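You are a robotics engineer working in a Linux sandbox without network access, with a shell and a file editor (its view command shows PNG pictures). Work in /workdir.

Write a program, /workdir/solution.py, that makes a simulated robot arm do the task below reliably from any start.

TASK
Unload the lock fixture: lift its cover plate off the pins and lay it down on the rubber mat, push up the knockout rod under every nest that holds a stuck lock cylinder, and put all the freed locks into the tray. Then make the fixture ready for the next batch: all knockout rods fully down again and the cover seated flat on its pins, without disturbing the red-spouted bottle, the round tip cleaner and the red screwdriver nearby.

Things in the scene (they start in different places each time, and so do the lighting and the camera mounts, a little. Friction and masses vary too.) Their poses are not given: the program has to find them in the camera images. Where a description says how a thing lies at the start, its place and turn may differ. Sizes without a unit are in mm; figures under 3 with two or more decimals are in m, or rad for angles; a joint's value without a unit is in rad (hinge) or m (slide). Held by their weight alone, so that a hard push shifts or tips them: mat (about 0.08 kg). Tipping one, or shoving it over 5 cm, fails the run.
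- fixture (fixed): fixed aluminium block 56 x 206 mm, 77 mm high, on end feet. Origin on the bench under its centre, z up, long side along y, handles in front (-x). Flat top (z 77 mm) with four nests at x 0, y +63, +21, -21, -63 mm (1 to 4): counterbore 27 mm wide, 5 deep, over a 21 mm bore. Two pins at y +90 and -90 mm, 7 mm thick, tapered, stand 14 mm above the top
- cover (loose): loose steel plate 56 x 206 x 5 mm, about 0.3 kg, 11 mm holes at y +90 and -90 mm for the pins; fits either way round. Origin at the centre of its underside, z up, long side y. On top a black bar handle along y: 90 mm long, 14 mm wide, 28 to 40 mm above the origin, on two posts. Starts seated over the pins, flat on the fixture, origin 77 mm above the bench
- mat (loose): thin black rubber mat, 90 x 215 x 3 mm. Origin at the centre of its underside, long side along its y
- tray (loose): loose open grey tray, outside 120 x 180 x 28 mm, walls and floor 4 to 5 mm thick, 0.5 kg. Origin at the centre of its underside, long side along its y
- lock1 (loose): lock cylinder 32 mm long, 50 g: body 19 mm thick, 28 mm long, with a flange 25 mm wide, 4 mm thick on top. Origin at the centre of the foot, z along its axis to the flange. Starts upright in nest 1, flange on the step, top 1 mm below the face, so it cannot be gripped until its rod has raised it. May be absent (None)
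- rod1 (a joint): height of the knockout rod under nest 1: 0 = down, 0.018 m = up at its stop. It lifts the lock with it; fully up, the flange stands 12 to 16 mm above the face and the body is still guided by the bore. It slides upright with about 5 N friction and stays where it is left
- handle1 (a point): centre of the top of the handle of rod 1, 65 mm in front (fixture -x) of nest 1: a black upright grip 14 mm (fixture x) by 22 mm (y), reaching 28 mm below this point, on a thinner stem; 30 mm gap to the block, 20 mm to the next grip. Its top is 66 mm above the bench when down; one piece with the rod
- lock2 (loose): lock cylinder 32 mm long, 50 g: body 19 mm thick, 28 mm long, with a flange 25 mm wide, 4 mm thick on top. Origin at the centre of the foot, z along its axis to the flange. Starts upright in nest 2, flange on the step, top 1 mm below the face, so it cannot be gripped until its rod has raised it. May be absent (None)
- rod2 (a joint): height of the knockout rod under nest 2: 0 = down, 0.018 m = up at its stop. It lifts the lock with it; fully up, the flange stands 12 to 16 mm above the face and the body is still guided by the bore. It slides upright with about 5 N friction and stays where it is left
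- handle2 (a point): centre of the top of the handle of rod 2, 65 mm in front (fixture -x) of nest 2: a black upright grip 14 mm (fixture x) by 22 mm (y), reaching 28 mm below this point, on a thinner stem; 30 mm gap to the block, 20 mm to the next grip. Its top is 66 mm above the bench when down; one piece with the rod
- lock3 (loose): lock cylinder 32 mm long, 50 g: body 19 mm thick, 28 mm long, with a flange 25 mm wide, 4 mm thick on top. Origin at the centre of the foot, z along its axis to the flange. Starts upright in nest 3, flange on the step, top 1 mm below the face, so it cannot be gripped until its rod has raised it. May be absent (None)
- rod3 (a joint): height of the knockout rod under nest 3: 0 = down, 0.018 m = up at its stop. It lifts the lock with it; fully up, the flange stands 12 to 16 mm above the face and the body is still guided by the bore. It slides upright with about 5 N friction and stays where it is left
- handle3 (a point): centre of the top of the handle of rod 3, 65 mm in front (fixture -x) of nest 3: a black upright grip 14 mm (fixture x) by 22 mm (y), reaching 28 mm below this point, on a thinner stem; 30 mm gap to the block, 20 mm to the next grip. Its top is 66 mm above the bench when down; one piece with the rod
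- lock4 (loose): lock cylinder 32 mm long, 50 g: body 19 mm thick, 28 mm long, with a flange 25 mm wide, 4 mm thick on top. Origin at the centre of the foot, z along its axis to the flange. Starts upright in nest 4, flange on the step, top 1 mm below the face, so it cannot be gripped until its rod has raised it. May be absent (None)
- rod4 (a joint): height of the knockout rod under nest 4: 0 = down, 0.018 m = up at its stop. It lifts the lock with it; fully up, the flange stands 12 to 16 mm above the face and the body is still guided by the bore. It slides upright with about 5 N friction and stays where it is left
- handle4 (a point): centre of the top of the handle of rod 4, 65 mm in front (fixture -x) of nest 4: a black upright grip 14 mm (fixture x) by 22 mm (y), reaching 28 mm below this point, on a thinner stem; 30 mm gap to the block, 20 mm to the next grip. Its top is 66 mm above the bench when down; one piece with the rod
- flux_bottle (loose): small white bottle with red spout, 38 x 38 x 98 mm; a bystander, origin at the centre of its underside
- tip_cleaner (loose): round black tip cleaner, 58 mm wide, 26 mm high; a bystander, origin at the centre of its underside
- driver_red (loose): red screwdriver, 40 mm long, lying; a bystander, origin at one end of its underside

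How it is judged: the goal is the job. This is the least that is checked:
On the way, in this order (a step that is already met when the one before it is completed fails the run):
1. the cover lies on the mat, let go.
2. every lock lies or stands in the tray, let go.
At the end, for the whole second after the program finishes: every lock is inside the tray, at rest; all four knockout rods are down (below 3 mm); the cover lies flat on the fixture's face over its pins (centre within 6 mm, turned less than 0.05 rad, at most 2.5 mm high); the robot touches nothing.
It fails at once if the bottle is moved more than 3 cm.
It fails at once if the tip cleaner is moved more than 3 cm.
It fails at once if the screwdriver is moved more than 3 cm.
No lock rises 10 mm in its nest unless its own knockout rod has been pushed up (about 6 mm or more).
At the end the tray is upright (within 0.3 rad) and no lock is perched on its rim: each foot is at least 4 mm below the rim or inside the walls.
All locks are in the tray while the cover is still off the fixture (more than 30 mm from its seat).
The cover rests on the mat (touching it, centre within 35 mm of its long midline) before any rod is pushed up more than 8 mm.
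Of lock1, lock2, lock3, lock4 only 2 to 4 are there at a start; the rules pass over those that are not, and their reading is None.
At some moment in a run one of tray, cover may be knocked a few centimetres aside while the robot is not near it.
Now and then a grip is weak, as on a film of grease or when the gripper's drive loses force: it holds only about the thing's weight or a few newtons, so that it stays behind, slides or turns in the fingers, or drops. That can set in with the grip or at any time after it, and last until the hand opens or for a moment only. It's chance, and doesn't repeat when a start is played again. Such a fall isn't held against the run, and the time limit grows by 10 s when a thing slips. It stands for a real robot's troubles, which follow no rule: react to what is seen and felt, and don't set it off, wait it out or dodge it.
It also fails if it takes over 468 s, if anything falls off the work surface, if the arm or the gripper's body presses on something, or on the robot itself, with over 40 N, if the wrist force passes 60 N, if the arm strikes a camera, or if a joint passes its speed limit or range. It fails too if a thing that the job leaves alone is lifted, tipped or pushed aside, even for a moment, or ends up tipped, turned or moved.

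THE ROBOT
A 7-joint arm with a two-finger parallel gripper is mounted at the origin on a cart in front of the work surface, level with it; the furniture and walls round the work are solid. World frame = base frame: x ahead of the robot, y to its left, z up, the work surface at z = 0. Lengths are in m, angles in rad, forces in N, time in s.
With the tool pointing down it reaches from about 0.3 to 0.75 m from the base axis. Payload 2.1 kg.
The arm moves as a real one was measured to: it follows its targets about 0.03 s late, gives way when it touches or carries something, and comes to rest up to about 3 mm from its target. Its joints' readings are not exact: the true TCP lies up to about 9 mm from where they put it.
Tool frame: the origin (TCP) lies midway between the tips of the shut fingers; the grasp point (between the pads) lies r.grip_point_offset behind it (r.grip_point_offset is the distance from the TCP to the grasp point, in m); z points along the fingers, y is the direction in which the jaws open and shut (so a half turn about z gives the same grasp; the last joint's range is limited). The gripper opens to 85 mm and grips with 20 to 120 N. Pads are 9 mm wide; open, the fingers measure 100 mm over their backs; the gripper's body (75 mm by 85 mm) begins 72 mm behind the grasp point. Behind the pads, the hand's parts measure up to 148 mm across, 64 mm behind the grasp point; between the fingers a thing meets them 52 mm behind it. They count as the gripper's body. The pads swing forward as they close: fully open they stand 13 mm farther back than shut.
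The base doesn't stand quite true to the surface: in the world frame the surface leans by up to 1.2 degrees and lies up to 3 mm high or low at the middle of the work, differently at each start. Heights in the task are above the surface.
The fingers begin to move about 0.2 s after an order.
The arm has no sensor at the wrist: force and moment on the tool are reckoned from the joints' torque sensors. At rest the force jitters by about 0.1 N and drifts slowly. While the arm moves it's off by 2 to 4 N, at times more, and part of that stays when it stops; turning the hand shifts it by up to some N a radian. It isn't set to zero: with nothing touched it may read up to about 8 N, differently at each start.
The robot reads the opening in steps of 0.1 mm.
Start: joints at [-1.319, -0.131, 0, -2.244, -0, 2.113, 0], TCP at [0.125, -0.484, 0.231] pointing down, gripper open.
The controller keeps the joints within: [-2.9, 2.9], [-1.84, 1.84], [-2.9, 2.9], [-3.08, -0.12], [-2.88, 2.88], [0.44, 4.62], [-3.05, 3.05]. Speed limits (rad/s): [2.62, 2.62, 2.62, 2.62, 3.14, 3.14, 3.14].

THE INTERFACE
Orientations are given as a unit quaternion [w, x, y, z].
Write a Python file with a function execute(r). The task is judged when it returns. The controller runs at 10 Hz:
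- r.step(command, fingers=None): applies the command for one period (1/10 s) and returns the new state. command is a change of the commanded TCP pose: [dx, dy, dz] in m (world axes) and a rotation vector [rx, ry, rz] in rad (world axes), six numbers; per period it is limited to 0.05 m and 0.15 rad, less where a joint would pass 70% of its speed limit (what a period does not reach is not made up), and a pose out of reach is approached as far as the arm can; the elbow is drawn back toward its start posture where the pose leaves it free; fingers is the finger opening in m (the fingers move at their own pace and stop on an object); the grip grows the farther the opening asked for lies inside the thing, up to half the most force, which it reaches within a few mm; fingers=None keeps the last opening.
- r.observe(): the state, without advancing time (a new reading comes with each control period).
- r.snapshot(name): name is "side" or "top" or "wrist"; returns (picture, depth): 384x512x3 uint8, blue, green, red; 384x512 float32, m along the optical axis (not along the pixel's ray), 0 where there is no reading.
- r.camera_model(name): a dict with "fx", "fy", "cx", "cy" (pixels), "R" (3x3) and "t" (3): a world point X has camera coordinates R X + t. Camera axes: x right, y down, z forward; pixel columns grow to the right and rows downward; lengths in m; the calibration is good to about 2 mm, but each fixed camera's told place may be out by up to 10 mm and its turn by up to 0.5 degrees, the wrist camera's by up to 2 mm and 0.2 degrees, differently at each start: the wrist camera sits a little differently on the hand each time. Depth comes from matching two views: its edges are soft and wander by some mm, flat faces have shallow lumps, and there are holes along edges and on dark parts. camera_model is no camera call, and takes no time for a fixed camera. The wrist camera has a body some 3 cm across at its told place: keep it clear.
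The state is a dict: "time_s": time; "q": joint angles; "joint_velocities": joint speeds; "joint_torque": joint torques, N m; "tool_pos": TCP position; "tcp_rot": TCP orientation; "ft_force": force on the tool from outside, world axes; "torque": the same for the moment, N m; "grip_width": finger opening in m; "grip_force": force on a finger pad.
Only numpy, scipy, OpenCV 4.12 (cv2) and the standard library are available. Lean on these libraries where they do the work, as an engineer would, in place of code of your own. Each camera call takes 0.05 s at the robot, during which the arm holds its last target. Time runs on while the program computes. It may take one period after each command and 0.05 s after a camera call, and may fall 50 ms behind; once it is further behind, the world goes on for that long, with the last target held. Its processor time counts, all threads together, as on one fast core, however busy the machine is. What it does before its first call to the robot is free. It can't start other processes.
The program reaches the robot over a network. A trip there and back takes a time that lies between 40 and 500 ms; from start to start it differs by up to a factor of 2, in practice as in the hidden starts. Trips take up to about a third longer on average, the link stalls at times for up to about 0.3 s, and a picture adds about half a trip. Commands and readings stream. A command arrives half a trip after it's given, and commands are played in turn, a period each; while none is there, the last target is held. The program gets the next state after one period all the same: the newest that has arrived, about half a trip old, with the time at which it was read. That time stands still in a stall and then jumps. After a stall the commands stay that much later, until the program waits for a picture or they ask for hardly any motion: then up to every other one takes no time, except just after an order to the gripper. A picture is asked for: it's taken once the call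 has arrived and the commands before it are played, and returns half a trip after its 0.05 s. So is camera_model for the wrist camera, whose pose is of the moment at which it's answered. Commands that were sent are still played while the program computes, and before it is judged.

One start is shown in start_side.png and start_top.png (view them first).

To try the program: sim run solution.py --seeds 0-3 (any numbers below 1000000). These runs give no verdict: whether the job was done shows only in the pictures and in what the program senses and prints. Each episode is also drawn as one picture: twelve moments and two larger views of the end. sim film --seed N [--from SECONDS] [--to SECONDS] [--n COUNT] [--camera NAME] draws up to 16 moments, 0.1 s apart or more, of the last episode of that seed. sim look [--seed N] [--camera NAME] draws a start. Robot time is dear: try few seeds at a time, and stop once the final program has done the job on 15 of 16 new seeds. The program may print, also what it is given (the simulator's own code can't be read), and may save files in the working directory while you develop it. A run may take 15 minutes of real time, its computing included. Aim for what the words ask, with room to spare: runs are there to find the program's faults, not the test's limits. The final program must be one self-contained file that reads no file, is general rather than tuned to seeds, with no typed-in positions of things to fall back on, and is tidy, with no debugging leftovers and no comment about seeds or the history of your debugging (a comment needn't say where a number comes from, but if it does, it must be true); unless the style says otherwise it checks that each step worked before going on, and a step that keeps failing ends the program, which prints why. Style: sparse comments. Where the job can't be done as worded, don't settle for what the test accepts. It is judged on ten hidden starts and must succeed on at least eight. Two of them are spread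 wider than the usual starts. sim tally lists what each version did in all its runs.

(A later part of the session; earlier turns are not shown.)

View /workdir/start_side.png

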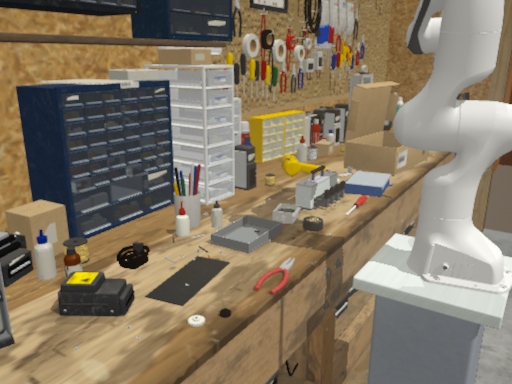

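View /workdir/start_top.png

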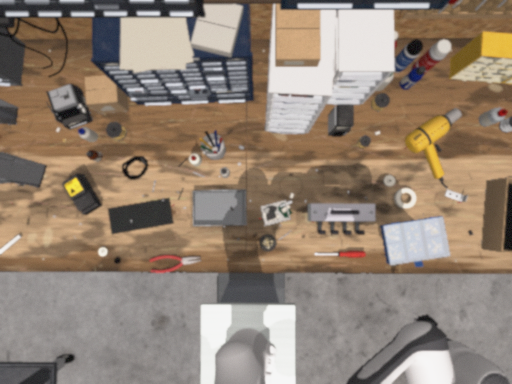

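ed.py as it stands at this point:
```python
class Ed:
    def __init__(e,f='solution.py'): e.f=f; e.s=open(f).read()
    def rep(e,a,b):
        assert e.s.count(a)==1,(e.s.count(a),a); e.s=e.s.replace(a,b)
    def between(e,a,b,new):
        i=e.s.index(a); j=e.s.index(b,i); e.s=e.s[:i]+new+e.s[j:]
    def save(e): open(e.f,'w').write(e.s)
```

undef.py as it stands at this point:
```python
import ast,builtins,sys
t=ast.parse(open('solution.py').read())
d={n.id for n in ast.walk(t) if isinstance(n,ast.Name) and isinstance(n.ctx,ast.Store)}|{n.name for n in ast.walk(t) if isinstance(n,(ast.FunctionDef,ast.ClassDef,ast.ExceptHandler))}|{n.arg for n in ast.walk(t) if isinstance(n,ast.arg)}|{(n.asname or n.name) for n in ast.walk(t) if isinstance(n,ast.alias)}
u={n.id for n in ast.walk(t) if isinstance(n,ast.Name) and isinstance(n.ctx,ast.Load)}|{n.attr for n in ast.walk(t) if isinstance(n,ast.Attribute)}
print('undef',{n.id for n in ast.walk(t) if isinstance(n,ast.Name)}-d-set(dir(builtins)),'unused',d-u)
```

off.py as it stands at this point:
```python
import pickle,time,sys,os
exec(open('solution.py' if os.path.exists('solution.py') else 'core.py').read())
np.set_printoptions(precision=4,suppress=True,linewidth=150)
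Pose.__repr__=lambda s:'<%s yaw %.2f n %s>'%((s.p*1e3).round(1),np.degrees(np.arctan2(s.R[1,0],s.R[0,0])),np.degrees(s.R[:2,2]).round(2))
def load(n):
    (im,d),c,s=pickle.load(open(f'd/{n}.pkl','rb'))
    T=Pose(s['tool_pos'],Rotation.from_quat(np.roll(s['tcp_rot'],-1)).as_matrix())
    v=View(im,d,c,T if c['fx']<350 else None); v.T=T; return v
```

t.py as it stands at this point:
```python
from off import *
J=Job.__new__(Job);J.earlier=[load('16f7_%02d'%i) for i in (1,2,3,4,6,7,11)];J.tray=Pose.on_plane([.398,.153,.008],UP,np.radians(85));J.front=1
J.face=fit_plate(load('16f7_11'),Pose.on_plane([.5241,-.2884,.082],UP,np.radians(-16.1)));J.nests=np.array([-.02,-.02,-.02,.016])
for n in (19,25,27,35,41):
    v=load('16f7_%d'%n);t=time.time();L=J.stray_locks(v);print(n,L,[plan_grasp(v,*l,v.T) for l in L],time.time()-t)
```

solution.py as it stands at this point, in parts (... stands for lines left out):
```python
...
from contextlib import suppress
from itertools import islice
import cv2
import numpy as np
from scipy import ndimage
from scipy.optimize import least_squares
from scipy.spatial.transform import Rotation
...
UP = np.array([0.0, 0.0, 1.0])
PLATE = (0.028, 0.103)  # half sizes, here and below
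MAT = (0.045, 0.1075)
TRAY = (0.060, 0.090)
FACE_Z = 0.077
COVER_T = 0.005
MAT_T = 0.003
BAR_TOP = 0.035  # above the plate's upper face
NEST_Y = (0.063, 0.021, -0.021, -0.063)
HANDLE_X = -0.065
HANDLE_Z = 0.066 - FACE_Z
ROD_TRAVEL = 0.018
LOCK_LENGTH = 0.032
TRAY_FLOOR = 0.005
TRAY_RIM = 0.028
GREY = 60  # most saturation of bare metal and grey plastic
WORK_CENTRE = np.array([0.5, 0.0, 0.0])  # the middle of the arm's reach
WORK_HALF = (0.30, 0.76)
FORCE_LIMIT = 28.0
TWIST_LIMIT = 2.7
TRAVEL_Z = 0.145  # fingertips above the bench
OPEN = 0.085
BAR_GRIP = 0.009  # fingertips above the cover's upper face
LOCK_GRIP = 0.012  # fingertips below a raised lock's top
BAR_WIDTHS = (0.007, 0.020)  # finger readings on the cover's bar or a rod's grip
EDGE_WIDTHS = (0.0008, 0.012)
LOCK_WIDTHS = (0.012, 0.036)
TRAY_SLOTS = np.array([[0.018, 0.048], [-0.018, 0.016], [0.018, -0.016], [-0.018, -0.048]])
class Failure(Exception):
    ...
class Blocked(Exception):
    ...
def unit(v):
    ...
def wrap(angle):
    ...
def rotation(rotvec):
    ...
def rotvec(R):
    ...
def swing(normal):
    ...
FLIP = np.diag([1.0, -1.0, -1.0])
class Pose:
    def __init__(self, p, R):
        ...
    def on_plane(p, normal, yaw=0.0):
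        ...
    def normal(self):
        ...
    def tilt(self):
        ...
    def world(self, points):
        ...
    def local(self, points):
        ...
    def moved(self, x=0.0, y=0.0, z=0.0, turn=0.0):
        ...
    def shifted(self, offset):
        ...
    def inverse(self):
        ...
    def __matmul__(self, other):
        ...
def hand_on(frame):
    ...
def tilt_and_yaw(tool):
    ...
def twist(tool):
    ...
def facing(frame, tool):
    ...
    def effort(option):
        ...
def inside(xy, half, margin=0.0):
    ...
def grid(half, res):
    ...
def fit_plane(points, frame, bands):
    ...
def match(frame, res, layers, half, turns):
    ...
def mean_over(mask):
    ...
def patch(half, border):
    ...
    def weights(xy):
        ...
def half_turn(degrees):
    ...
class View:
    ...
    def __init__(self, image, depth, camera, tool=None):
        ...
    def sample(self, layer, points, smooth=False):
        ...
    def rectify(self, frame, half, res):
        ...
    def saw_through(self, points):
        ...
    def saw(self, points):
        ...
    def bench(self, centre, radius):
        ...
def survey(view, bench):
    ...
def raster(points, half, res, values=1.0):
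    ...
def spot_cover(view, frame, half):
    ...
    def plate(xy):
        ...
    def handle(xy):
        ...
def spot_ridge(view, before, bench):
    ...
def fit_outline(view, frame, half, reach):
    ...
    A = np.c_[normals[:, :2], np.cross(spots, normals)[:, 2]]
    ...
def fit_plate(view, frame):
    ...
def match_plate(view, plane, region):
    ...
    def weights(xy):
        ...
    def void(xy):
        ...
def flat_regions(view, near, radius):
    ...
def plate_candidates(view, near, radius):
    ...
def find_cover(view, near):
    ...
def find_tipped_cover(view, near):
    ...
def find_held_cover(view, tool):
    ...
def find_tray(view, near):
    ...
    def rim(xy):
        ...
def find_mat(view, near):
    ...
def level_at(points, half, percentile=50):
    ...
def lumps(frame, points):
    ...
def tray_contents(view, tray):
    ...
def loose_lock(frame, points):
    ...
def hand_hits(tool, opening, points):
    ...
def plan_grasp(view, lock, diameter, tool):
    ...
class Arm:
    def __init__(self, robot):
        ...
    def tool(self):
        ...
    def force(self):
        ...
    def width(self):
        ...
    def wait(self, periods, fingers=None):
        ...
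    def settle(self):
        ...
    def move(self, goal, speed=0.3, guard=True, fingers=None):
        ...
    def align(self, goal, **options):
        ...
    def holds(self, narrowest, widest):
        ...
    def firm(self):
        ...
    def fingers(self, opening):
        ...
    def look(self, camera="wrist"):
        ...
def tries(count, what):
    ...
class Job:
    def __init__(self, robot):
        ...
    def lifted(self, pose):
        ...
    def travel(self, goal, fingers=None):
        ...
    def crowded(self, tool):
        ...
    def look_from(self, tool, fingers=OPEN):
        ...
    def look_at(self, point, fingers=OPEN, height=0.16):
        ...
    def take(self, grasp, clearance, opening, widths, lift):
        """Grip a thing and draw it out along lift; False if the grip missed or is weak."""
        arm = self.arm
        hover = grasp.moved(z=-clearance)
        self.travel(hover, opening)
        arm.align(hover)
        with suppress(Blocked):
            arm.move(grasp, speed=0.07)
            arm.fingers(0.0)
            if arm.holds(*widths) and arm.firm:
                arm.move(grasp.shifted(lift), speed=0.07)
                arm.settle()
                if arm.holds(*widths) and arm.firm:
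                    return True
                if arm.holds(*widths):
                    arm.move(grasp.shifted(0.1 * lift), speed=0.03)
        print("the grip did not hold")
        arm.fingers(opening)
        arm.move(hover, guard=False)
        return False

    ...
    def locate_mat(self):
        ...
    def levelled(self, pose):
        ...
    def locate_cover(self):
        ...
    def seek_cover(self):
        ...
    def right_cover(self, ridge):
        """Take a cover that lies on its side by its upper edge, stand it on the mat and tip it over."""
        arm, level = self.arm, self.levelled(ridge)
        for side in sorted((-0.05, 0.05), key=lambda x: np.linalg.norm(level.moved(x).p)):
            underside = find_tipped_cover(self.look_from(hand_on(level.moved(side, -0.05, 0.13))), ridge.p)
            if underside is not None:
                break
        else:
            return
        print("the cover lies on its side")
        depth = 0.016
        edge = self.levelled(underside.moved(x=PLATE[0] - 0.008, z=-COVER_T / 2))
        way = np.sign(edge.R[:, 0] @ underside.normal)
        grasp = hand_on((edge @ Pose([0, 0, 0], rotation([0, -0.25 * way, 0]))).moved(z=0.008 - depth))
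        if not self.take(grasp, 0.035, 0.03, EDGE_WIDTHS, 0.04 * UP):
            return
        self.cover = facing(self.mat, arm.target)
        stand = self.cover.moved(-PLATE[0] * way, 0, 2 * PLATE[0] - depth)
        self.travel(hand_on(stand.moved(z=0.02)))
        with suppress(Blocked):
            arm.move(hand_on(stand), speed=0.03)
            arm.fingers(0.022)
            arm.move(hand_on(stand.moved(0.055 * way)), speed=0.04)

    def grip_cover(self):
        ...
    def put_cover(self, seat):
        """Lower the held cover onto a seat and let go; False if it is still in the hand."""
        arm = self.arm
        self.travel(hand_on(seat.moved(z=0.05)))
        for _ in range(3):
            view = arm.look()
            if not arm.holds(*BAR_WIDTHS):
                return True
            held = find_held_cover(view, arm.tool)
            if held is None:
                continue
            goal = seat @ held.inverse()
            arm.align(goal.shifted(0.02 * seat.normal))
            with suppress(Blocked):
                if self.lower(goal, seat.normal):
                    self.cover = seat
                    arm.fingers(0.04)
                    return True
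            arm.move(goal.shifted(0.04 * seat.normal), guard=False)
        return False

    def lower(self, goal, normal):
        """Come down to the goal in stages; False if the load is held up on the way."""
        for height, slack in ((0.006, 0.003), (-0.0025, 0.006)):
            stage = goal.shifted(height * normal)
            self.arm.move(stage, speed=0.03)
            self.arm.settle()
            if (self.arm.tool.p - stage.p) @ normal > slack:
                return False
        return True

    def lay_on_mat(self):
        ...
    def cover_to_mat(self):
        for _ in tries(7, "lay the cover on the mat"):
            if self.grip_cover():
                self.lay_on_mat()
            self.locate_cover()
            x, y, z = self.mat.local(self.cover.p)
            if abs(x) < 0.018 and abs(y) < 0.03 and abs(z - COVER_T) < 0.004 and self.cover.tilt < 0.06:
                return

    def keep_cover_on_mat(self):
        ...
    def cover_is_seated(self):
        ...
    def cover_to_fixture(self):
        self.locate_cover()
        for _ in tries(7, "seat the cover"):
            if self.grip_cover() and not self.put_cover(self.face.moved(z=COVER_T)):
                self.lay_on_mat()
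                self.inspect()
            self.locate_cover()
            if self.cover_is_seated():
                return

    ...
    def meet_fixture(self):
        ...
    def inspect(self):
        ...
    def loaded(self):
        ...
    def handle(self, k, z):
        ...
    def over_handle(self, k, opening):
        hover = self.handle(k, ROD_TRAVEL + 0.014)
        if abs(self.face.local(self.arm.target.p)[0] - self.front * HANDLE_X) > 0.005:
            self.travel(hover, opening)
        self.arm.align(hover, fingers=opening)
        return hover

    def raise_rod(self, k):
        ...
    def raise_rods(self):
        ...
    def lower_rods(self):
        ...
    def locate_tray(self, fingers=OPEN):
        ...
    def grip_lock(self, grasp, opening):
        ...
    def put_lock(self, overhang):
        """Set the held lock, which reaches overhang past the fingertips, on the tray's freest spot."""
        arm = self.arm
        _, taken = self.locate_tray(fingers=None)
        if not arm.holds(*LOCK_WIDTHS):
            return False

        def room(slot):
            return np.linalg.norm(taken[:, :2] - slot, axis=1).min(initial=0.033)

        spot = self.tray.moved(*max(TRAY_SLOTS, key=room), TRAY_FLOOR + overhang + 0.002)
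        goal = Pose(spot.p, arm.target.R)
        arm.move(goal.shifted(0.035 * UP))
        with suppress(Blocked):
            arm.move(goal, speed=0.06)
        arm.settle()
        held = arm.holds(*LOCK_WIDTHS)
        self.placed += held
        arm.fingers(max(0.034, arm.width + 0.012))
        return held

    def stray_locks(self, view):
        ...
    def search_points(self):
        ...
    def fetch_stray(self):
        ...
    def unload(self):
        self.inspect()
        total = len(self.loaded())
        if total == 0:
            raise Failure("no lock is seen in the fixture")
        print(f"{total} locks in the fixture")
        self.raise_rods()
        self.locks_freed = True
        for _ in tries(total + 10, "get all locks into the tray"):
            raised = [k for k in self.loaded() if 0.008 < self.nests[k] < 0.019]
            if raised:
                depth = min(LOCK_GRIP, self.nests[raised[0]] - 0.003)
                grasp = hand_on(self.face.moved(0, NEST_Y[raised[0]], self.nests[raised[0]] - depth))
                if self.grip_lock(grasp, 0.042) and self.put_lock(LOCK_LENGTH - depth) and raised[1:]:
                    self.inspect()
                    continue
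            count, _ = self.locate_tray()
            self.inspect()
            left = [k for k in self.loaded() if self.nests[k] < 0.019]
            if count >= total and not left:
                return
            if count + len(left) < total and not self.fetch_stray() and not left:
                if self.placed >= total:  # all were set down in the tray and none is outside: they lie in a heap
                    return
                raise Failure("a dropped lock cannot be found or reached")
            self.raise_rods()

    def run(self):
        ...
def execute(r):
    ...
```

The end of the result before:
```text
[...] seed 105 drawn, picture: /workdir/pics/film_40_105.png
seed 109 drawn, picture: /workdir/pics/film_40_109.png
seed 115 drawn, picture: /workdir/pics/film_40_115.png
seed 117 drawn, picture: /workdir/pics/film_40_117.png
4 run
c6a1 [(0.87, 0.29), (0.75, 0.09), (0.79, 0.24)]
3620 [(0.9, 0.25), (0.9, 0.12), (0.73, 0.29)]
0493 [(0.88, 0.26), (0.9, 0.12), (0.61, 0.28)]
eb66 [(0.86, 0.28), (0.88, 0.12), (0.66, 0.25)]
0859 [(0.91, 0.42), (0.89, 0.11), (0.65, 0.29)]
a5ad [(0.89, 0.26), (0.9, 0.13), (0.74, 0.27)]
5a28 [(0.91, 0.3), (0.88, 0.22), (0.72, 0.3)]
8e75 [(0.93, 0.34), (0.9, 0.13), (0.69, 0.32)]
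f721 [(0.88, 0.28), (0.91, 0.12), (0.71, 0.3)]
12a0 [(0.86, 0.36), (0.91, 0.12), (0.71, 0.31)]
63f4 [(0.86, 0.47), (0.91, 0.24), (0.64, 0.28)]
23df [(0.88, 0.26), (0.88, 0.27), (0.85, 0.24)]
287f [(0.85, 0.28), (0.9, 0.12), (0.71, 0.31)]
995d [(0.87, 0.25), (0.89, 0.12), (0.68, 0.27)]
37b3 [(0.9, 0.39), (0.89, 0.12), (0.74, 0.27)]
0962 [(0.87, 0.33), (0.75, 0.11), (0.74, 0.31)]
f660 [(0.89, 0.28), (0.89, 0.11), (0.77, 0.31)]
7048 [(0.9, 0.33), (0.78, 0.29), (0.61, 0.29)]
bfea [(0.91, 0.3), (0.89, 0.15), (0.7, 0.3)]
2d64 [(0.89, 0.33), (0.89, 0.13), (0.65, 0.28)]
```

```bash
cd /workdir; python3 - <<'E'
from ed import Ed
e=Ed()
e.rep('''        self.travel(hover, opening)
        arm.align(hover)
        with suppress(Blocked):
            arm.move(grasp''','''        with suppress(Blocked):
            self.travel(hover, opening)
            arm.align(hover)
            arm.move(grasp''')
e.rep('''        arm.fingers(opening)
        arm.move(hover, guard=False)
        return False''','''        arm.fingers(opening)
        if arm.target.p[2] < hover.p[2]:
            arm.move(hover, guard=False)
        return False''')
e.between("        self.travel(hand_on(seat.moved(z=0.05)))","    def lower(",'''        hover = hand_on(seat.moved(z=0.055))
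        with suppress(Blocked):
            self.travel(hover)
        for _ in range(3):
            view = arm.look()
            if not arm.holds(*BAR_WIDTHS):
                print("the cover has dropped")
                return True
            held = find_held_cover(view, arm.tool)
            if held is None:
                continue
            goal = seat @ held.inverse()
            with suppress(Blocked):
                arm.align(goal.shifted(0.02 * seat.normal))
                if self.lower(goal, seat.normal):
                    self.cover = seat
                    arm.fingers(0.04)
                    return True
            arm.move(goal.shifted(0.04 * seat.normal), guard=False)
        return False

''')
e.rep('''        if not arm.holds(*LOCK_WIDTHS):
            return False
''','''        if not arm.holds(*LOCK_WIDTHS):
            print("the lock has dropped")
            return False
''')
e.rep('tries(7, "lay','tries(10, "lay');e.rep('tries(7, "seat','tries(10, "seat')
e.rep("total + 10","total + 12")
e.save()
E
python3 undef.py; wc -l solution.py; awk 'length>118' solution.py; sed -n '/^# -* motion/,$p' solution.py; cat > t.py <<'E'
from off import *
v=load('12a0_04');p=v.cloud;p=p[p[:,2]>.13];d=np.hypot(p[:,0]-.6614,p[:,1]+.175);print(np.sort(d)[[5,50,500]]); print(load('12a0_04').T)
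E
python3 t.py
```

View /workdir/pics/film_40_109.png

```text
undef set() unused {None, '_', '__matmul__', '__init__', 'execute'}
1074 solution.py
    score, pose = match(level, res, [(risen, lambda xy: mean_over(inside(xy, (0.008, 0.095))))], (0.01, 0.1), half_turn(6))
# ---------------------------------------------------------------- motion

class Arm:
    def __init__(self, robot):
        self.robot = robot
        self.state = robot.observe()
        self.target = self.tool

    @property
    def tool(self):
        return Pose(self.state["tool_pos"], Rotation.from_quat(np.roll(self.state["tcp_rot"], -1)).as_matrix())

    @property
    def force(self):
        return np.array(self.state["ft_force"])

    @property
    def width(self):
        return self.state["grip_width"]

    def wait(self, periods, fingers=None):
        for _ in range(periods):
            self.state = self.robot.step(np.zeros(6), fingers)

    def settle(self):
        self.wait(2)
        self.robot.camera_model("wrist")  # answered only once all commands have been played
        self.state = self.robot.observe()

    def move(self, goal, speed=0.3, guard=True, fingers=None):
        """Straight, smooth motion; the hand turns the way round that its last joint allows."""
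        start, rest = self.target, self.force
        (tilt0, yaw0), (tilt1, yaw1) = tilt_and_yaw(start), tilt_and_yaw(goal)
        length = np.linalg.norm(goal.p - start.p)
        angle = abs(yaw1 - yaw0) + abs(twist(goal) - twist(start)) / 2 + 3 * np.linalg.norm(tilt1 - tilt0)
        seconds = np.pi / 2 * max(length / speed, angle / 1.4, np.sqrt(2 * length), 0.1)
        phases = np.linspace(0, np.pi, int(np.ceil(10 * seconds)) + 1)[1:]
        for s in (1 - np.cos(phases)) / 2:
            R = rotation(tilt0 + s * (tilt1 - tilt0)) @ rotation(UP * (yaw0 + s * (yaw1 - yaw0))) @ FLIP
            pose = Pose(start.p + s * (goal.p - start.p), R)
            command = np.r_[pose.p - self.target.p, rotvec(pose.R @ self.target.R.T)]
            self.state, self.target = self.robot.step(command, fingers), pose
            if guard and np.linalg.norm(self.force - rest) > FORCE_LIMIT:
                self.move(start, 0.1, guard=False)
                raise Blocked

    def align(self, goal, **options):
        """Move in free space, then take out the arm's resting error."""
        self.move(goal, **options)
        for _ in range(3):
            self.settle()
            error = np.linalg.norm(goal.p - self.tool.p)
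            if error > 0.04:
                raise Failure(f"the arm cannot reach {goal.p.round(3)}")
            if error < 0.0007 and np.linalg.norm(rotvec(goal.R @ self.tool.R.T)) < 0.005:
                return
            self.target = self.tool
            self.move(goal)

    def holds(self, narrowest, widest):
        return narrowest < self.width < widest

    @property
    def firm(self):
        return self.state["grip_force"] > 45

    def fingers(self, opening):
        """Order an opening and wait until the fingers have stopped."""
        self.wait(3, opening)
        self.settle()
        for _ in range(12):
            before, then = self.width, self.state["time_s"]
            self.wait(2)
            if self.state["time_s"] > then + 0.05 and abs(self.width - before) < 0.0003:
                break
        return self.width

    def look(self, camera="wrist"):
        self.wait(3)
        image, depth = self.robot.snapshot(camera)
        model = self.robot.camera_model(camera)
        self.state = self.robot.observe()
        return View(image, depth, model, self.tool if camera == "wrist" else None)


# ---------------------------------------------------------------- the job

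def tries(count, what):
    yield from range(count)
    raise Failure(f"could not {what} in {count} tries")


class Job:
    def __init__(self, robot):
        self.arm = Arm(robot)
        self.home = self.arm.tool
        self.first_view = self.arm.look("top")
        self.bench = self.overhead_bench = self.first_view.bench(WORK_CENTRE, 0.6)
        self.overhead = survey(self.first_view, self.bench)
        seen = self.first_view.cloud
        self.tall = seen[(self.bench.local(seen)[:, 2] > TRAVEL_Z - 0.02) & (seen[:, 0] > self.home.p[0] + 0.2)]
        self.cover = self.overhead["fixture"]
        self.face = facing(self.cover, self.home).moved(z=-COVER_T)
        self.mat, self.tray = self.overhead["mat"], self.overhead["tray"]
        self.front = self.nests = self.rods = None
        self.earlier = []  # wrist views from before any lock was freed
        self.locks_freed = False
        self.placed = 0

    # ---- getting about

    def lifted(self, pose):
        return pose.shifted(UP * max(0.0, TRAVEL_Z - self.bench.local(pose.p)[2]))

    def travel(self, goal, fingers=None):
        """Up to the travel height, across, and down to the goal."""
        arm = self.arm
        start, end = self.lifted(arm.target), self.lifted(goal)
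        if start.p[2] > arm.target.p[2] + 0.005:
            arm.move(start, guard=False)
        if abs(tilt_and_yaw(end)[1] - tilt_and_yaw(start)[1]) > 1.5 and np.linalg.norm(end.p - start.p) > 0.25:
            middle = (start.p + end.p) / 2  # a large turn is made near the base, away from the furniture
            middle[:2] = 0.43 * unit(middle[:2])
            arm.move(Pose(middle, end.R), speed=0.4, guard=False, fingers=fingers)
        arm.move(end, speed=0.4, guard=False, fingers=fingers)
        if end.p[2] > goal.p[2]:
            arm.move(goal, speed=0.2)

    def crowded(self, tool):
        return (np.linalg.norm(self.tall[:, :2] - tool.p[:2], axis=1) < 0.1).sum() > 5

    def look_from(self, tool, fingers=OPEN):
        """Take a wrist picture, drawn back toward the base if tall things stand near the pose."""
        while self.crowded(tool) and np.linalg.norm(tool.p[:2]) > 0.4:
            tool = tool.shifted(-0.01 * unit(tool.p * [1, 1, 0]))
        self.travel(tool, fingers)
        view = self.arm.look()
        if not self.locks_freed:
            self.earlier.append(view)
        return view

    def look_at(self, point, fingers=OPEN, height=0.16):
        """View with the camera above a point, the hand turned as at the fixture where it can be."""
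        bearing = np.arctan2(point[1], point[0])
        yaw = bearing + np.clip(wrap(tilt_and_yaw(hand_on(self.face))[1] - bearing), -2.3, 2.3)
        x, y, _ = self.bench.local(point)
        frame = self.bench.moved(x, y, height, turn=yaw + np.pi / 2)
        return self.look_from(hand_on(frame.moved(y=-0.065)), fingers)

    def take(self, grasp, clearance, opening, widths, lift):
        """Grip a thing and draw it out along lift; False if the grip missed or is weak."""
        arm = self.arm
        hover = grasp.moved(z=-clearance)
        with suppress(Blocked):
            self.travel(hover, opening)
            arm.align(hover)
            arm.move(grasp, speed=0.07)
            arm.fingers(0.0)
            if arm.holds(*widths) and arm.firm:
                arm.move(grasp.shifted(lift), speed=0.07)
                arm.settle()
                if arm.holds(*widths) and arm.firm:
                    return True
                if arm.holds(*widths):
                    arm.move(grasp.shifted(0.1 * lift), speed=0.03)
        print("the grip did not hold")
        arm.fingers(opening)
        if arm.target.p[2] < hover.p[2]:
            arm.move(hover, guard=False)
        return False

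    # ---- cover

    def locate_mat(self):
        for _ in tries(3, "see the mat"):
            mat = find_mat(self.look_at(self.mat.p), self.mat.p)
            if mat is not None:
                self.mat = mat
                return

    def levelled(self, pose):
        """Frame parallel to the bench with the same long axis, turned to suit the hand."""
        yaw = np.arctan2(pose.R[1, 1], pose.R[0, 1]) - np.pi / 2
        return facing(Pose.on_plane(pose.p, self.bench.normal, yaw), self.arm.target)

    def locate_cover(self):
        for attempt in tries(6, "find the cover lying handle up"):
            level = self.levelled(self.cover)
            rise = max(0.09, 0.15 - self.bench.local(level.p)[2])
            spot = level.moved(y=-0.04, z=rise).shifted(-0.015 * unit(level.p * [1, 1, 0]))
            view = self.look_from(hand_on(spot))
            rough = find_cover(view, self.cover.p)
            if rough is None:
                self.seek_cover()
                continue
            fine = fit_plate(view, rough)
            self.cover = facing(fine or rough, self.arm.target)
            if attempt > 3 or (fine is not None and inside(level.local(fine.p), (0.03, 0.03))):
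                return view

    def seek_cover(self):
        """Clear the overhead camera's view and look for the cover all over the bench."""
        self.travel(self.home)
        view = self.arm.look("top")
        spotted = spot_cover(view, self.overhead_bench, WORK_HALF)
        ridge = None if spotted else spot_ridge(view, self.first_view, self.overhead_bench)
        self.cover = spotted or ridge or self.cover
        if ridge:
            self.right_cover(ridge)

    def right_cover(self, ridge):
        """Take a cover that lies on its side by its upper edge, stand it on the mat and tip it over."""
        arm, level = self.arm, self.levelled(ridge)
        for side in sorted((-0.05, 0.05), key=lambda x: np.linalg.norm(level.moved(x).p)):
            underside = find_tipped_cover(self.look_from(hand_on(level.moved(side, -0.05, 0.13))), ridge.p)
            if underside is not None:
                break
        else:
            return
        print("the cover lies on its side")
        depth = 0.016
        edge = self.levelled(underside.moved(x=PLATE[0] - 0.008, z=-COVER_T / 2))
        way = np.sign(edge.R[:, 0] @ underside.normal)
        grasp = hand_on((edge @ Pose([0, 0, 0], rotation([0, -0.25 * way, 0]))).moved(z=0.008 - depth))
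        if not self.take(grasp, 0.035, 0.03, EDGE_WIDTHS, 0.04 * UP):
            return
        self.cover = facing(self.mat, arm.target)
        stand = self.cover.moved(-PLATE[0] * way, 0, 2 * PLATE[0] - depth)
        self.travel(hand_on(stand.moved(z=0.02)))
        with suppress(Blocked):
            arm.move(hand_on(stand), speed=0.03)
            arm.fingers(0.022)
            arm.move(hand_on(stand.moved(0.055 * way)), speed=0.04)

    def grip_cover(self):
        """Grip the bar; on a cover that leans, the hand leans only part of the way."""
        bar = self.cover.moved(z=BAR_TOP - 0.006)
        lean = swing(bar.normal)
        excess = lean * max(0.0, 1 - 0.35 / max(bar.tilt, 1e-6))
        bar = Pose(bar.p, rotation(-excess) @ bar.R)
        grasp = hand_on(bar.moved(z=BAR_GRIP - BAR_TOP + 0.006 + 0.02 * np.linalg.norm(excess)))
        return self.take(grasp, 0.046, 0.04, BAR_WIDTHS, 0.035 * self.face.normal)

    def put_cover(self, seat):
        """Lower the held cover onto a seat and let go; False if it is still in the hand."""
        arm = self.arm
        hover = hand_on(seat.moved(z=0.055))
        with suppress(Blocked):
            self.travel(hover)
        for _ in range(3):
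            view = arm.look()
            if not arm.holds(*BAR_WIDTHS):
                print("the cover has dropped")
                return True
            held = find_held_cover(view, arm.tool)
            if held is None:
                continue
            goal = seat @ held.inverse()
            with suppress(Blocked):
                arm.align(goal.shifted(0.02 * seat.normal))
                if self.lower(goal, seat.normal):
                    self.cover = seat
                    arm.fingers(0.04)
                    return True
            arm.move(goal.shifted(0.04 * seat.normal), guard=False)
        return False

    def lower(self, goal, normal):
        """Come down to the goal in stages; False if the load is held up on the way."""
        for height, slack in ((0.006, 0.003), (-0.0025, 0.006)):
            stage = goal.shifted(height * normal)
            self.arm.move(stage, speed=0.03)
            self.arm.settle()
            if (self.arm.tool.p - stage.p) @ normal > slack:
                return False
        return True

    def lay_on_mat(self):
        """Put the held cover on the mat; if its pose in the hand is unknown, as it was gripped."""
        seat = facing(self.mat.moved(z=COVER_T), self.arm.target)
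        if not self.put_cover(seat):
            self.cover = seat
            self.travel(hand_on(seat.moved(z=BAR_GRIP + 0.012)))
            self.arm.fingers(0.04)

    def cover_to_mat(self):
        for _ in tries(10, "lay the cover on the mat"):
            if self.grip_cover():
                self.lay_on_mat()
            self.locate_cover()
            x, y, z = self.mat.local(self.cover.p)
            if abs(x) < 0.018 and abs(y) < 0.03 and abs(z - COVER_T) < 0.004 and self.cover.tilt < 0.06:
                return

    def keep_cover_on_mat(self):
        """Put the cover back if the overhead camera shows that it was knocked off the mat."""
        mat = self.overhead["mat"]
        spotted = spot_cover(self.arm.look("top"), mat, (0.2, 0.24))
        if spotted is None or inside(mat.local(spotted.p), (0.022, 0.07)):
            return
        print("the cover has been knocked aside")
        self.cover = spotted
        self.locate_mat()
        self.locate_cover()
        if not inside(self.mat.local(self.cover.p), (0.018, 0.06)):
            self.cover_to_mat()

    def cover_is_seated(self):
        corners = [[x * PLATE[0], y * PLATE[1], 0] for x in (-1, 1) for y in (-1, 1)]
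        q = self.face.local(self.cover.world(corners))
        return (abs(q[:, 2] - COVER_T).max() < 0.002 and np.hypot(*q.mean(0)[:2]) < 0.004
                and abs(self.cover.R[:, 1] @ self.face.R[:, 0]) < 0.035)

    def cover_to_fixture(self):
        self.locate_cover()
        for _ in tries(10, "seat the cover"):
            if self.grip_cover() and not self.put_cover(self.face.moved(z=COVER_T)):
                self.lay_on_mat()
                self.inspect()
            self.locate_cover()
            if self.cover_is_seated():
                return

    # ---- fixture and rods

    def meet_fixture(self):
        """Take the fixture's pose from the seated cover, and see on which side the handles are."""
        view = self.locate_cover()
        self.face = self.cover.moved(z=-COVER_T)
        q = self.face.local(view.cloud) - [0, 0, HANDLE_Z]
        q = q[abs(q[:, 2]) < 0.005]
        self.front = max((1, -1), key=lambda side: sum(
            inside(q - [side * HANDLE_X, y, 0], (0.007, 0.011)).sum() for y in NEST_Y))

    def inspect(self):
        """Measure the open fixture: its face, the top of what is in each nest, and each rod's height."""
        for attempt in tries(4, "see the fixture's nests and handles"):
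            spot = self.face.moved(-self.front * (0.02 - 0.005 * attempt), -0.05, 0.085)
            view = self.look_from(hand_on(spot))
            face = fit_plate(view, self.face)
            if face is None or np.linalg.norm(face.p - self.face.p) > 0.004:
                for _, rough in plate_candidates(view, self.face.p, 0.14):
                    if abs(self.bench.local(rough.p)[2] - FACE_Z) < 0.008:
                        self.face = facing(rough, self.arm.target)
                        break
                continue
            q = face.local(view.cloud)
            tops = q[q[:, 2] > HANDLE_Z - 0.008] - [self.front * HANDLE_X, 0, HANDLE_Z]
            self.face = face
            self.nests = np.array([level_at(q - [0, y, 0], (0.006, 0.006)) for y in NEST_Y])
            self.rods = np.array([level_at(tops - [0, y, 0], (0.005, 0.008), 60) for y in NEST_Y])
            if np.isfinite(self.rods).all():
                return view

    def loaded(self):
        return [k for k, top in enumerate(self.nests) if top > -0.005]

    def handle(self, k, z):
        return hand_on(self.face.moved(self.front * HANDLE_X, NEST_Y[k], HANDLE_Z + z))

    def over_handle(self, k, opening):
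        hover = self.handle(k, ROD_TRAVEL + 0.014)
        if abs(self.face.local(self.arm.target.p)[0] - self.front * HANDLE_X) > 0.005:
            self.travel(hover, opening)
        self.arm.align(hover, fingers=opening)
        return hover

    def raise_rod(self, k):
        arm = self.arm
        hover = self.over_handle(k, 0.032)
        with suppress(Blocked):
            arm.move(self.handle(k, self.rods[k] - 0.017), speed=0.08)
            arm.fingers(0.0)
            if arm.holds(*BAR_WIDTHS):
                arm.move(self.handle(k, ROD_TRAVEL - 0.017 + 0.009), speed=0.04)
                arm.wait(3)
        arm.fingers(0.032)
        arm.move(hover, guard=False)

    def raise_rods(self):
        for _ in tries(6, "push up the knockout rods"):
            low = [k for k in self.loaded() if self.nests[k] < 0.0125 and self.rods[k] < ROD_TRAVEL - 0.003]
            if not low:
                return
            for k in low:
                if not self.locks_freed:
                    self.keep_cover_on_mat()
                self.raise_rod(k)
            self.inspect()

    def lower_rods(self):
        for attempt in tries(5, "push down the knockout rods"):
            high = np.flatnonzero(self.rods > 0.0018)
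            if not len(high):
                return
            self.arm.fingers(0.0)
            for k in high:
                hover = self.over_handle(k, 0.0)
                with suppress(Blocked):
                    self.arm.move(self.handle(k, -0.009 - 0.001 * attempt), speed=0.05)
                    self.arm.wait(3)
                self.arm.move(hover, guard=False)
            self.inspect()

    # ---- locks

    def locate_tray(self, fingers=OPEN):
        """Find the tray afresh; returns the number of locks in it and their points."""
        for _ in tries(4, "see the tray"):
            view = self.look_at(self.tray.p, fingers, TRAVEL_Z)
            tray = find_tray(view, self.tray.p)
            if tray is not None:
                moved, self.tray = np.linalg.norm(tray.p - self.tray.p), tray
                if moved < 0.03:
                    return tray_contents(view, tray)

    def grip_lock(self, grasp, opening):
        return self.take(grasp, 0.03, opening, LOCK_WIDTHS, -0.035 * grasp.normal)

    def put_lock(self, overhang):
        """Set the held lock, which reaches overhang past the fingertips, on the tray's freest spot."""
        arm = self.arm
        _, taken = self.locate_tray(fingers=None)
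        if not arm.holds(*LOCK_WIDTHS):
            print("the lock has dropped")
            return False

        def room(slot):
            return np.linalg.norm(taken[:, :2] - slot, axis=1).min(initial=0.033)

        spot = self.tray.moved(*max(TRAY_SLOTS, key=room), TRAY_FLOOR + overhang + 0.002)
        goal = Pose(spot.p, arm.target.R)
        arm.move(goal.shifted(0.035 * UP))
        with suppress(Blocked):
            arm.move(goal, speed=0.06)
        arm.settle()
        held = arm.holds(*LOCK_WIDTHS)
        self.placed += held
        arm.fingers(max(0.034, arm.width + 0.012))
        return held

    def stray_locks(self, view):
        """The lock-sized metal things that are new, outside the tray and the nests."""
        bench = view.bench(view.eye, 0.4)
        p = view.points[view.metal]
        height, on_face = bench.local(p)[:, 2], self.face.local(p)
        keep = (height > 0.012) & (height < 0.13) & ~inside(self.tray.local(p), TRAY, 0.004)
        keep &= ~(inside(on_face, PLATE, 0.003) & (on_face[:, 2] < 0.009))
        for y, top in zip(NEST_Y, self.nests):
            keep &= ~inside(on_face - [self.front * HANDLE_X, y, 0], (0.011, 0.015))
            if -0.005 < top < 0.019:
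                keep &= np.hypot(on_face[:, 0], on_face[:, 1] - y) > 0.016
        p = p[keep]
        p = p[::len(p) // 30000 + 1]
        if len(p) < 20:
            return []
        p = p[np.any([old.saw_through(p) for old in self.earlier], axis=0) & ~self.earlier[-1].saw(p)]
        return [loose_lock(bench, group) for area, group in lumps(bench, p)
                if area < 1.3e-3 and np.ptp(group[:, :2], axis=0).max() < 0.055]

    def search_points(self):
        """Along the way from the fixture to the tray first, then to either side of it."""
        way = [self.face.p + s * (self.tray.p - self.face.p) for s in (0.0, 0.3, 0.6, 1.0)]
        way.append(self.face.p + 0.18 * unit(self.face.p - self.tray.p))
        yield from way
        for radius, points in ((0.42, way[3::-1]), (0.6, way[:4])):
            for point in points:
                yield radius * unit(point * [1, 1, 0])

    def fetch_stray(self):
        """Look for a dropped lock and take it to the tray; False if none was seen."""
        for point in self.search_points():
            for seen, _ in self.stray_locks(self.look_at(point)):
                view = self.look_at(seen.p, height=TRAVEL_Z)
                close = [lock for lock in self.stray_locks(view) if np.linalg.norm(lock[0].p - seen.p) < 0.04]
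                plan = plan_grasp(view, *close[0], self.arm.target) if close else None
                if plan is not None:
                    print("fetching a dropped lock")
                    if self.grip_lock(*plan):
                        self.put_lock(LOCK_LENGTH - LOCK_GRIP)
                    return True
        return False

    def unload(self):
        self.inspect()
        total = len(self.loaded())
        if total == 0:
            raise Failure("no lock is seen in the fixture")
        print(f"{total} locks in the fixture")
        self.raise_rods()
        self.locks_freed = True
        for _ in tries(total + 12, "get all locks into the tray"):
            raised = [k for k in self.loaded() if 0.008 < self.nests[k] < 0.019]
            if raised:
                depth = min(LOCK_GRIP, self.nests[raised[0]] - 0.003)
                grasp = hand_on(self.face.moved(0, NEST_Y[raised[0]], self.nests[raised[0]] - depth))
                if self.grip_lock(grasp, 0.042) and self.put_lock(LOCK_LENGTH - depth) and raised[1:]:
                    self.inspect()
                    continue
            count, _ = self.locate_tray()
            self.inspect()
            left = [k for k in self.loaded() if self.nests[k] < 0.019]
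            if count >= total and not left:
                return
            if count + len(left) < total and not self.fetch_stray() and not left:
                if self.placed >= total:  # all were set down in the tray and none is outside: they lie in a heap
                    return
                raise Failure("a dropped lock cannot be found or reached")
            self.raise_rods()

    def run(self):
        between = (self.face.p + self.tray.p) / 2
        self.bench = self.look_at(between).bench(between, 0.4)
        self.locate_tray()
        self.locate_mat()
        self.meet_fixture()
        self.cover_to_mat()
        self.unload()
        self.lower_rods()
        self.cover_to_fixture()


def execute(r):
    try:
        Job(r).run()
        print("done: locks in the tray, rods down, cover seated")
    except Failure as failure:
        print(f"stopped: {failure}")
    except Blocked:
        print("stopped: the hand met something on its way")
[0.0018 0.0114 0.0679]
<[ 625.3 -227.8  180.1] yaw -99.98 n [ 1.08 -1.23]>
```

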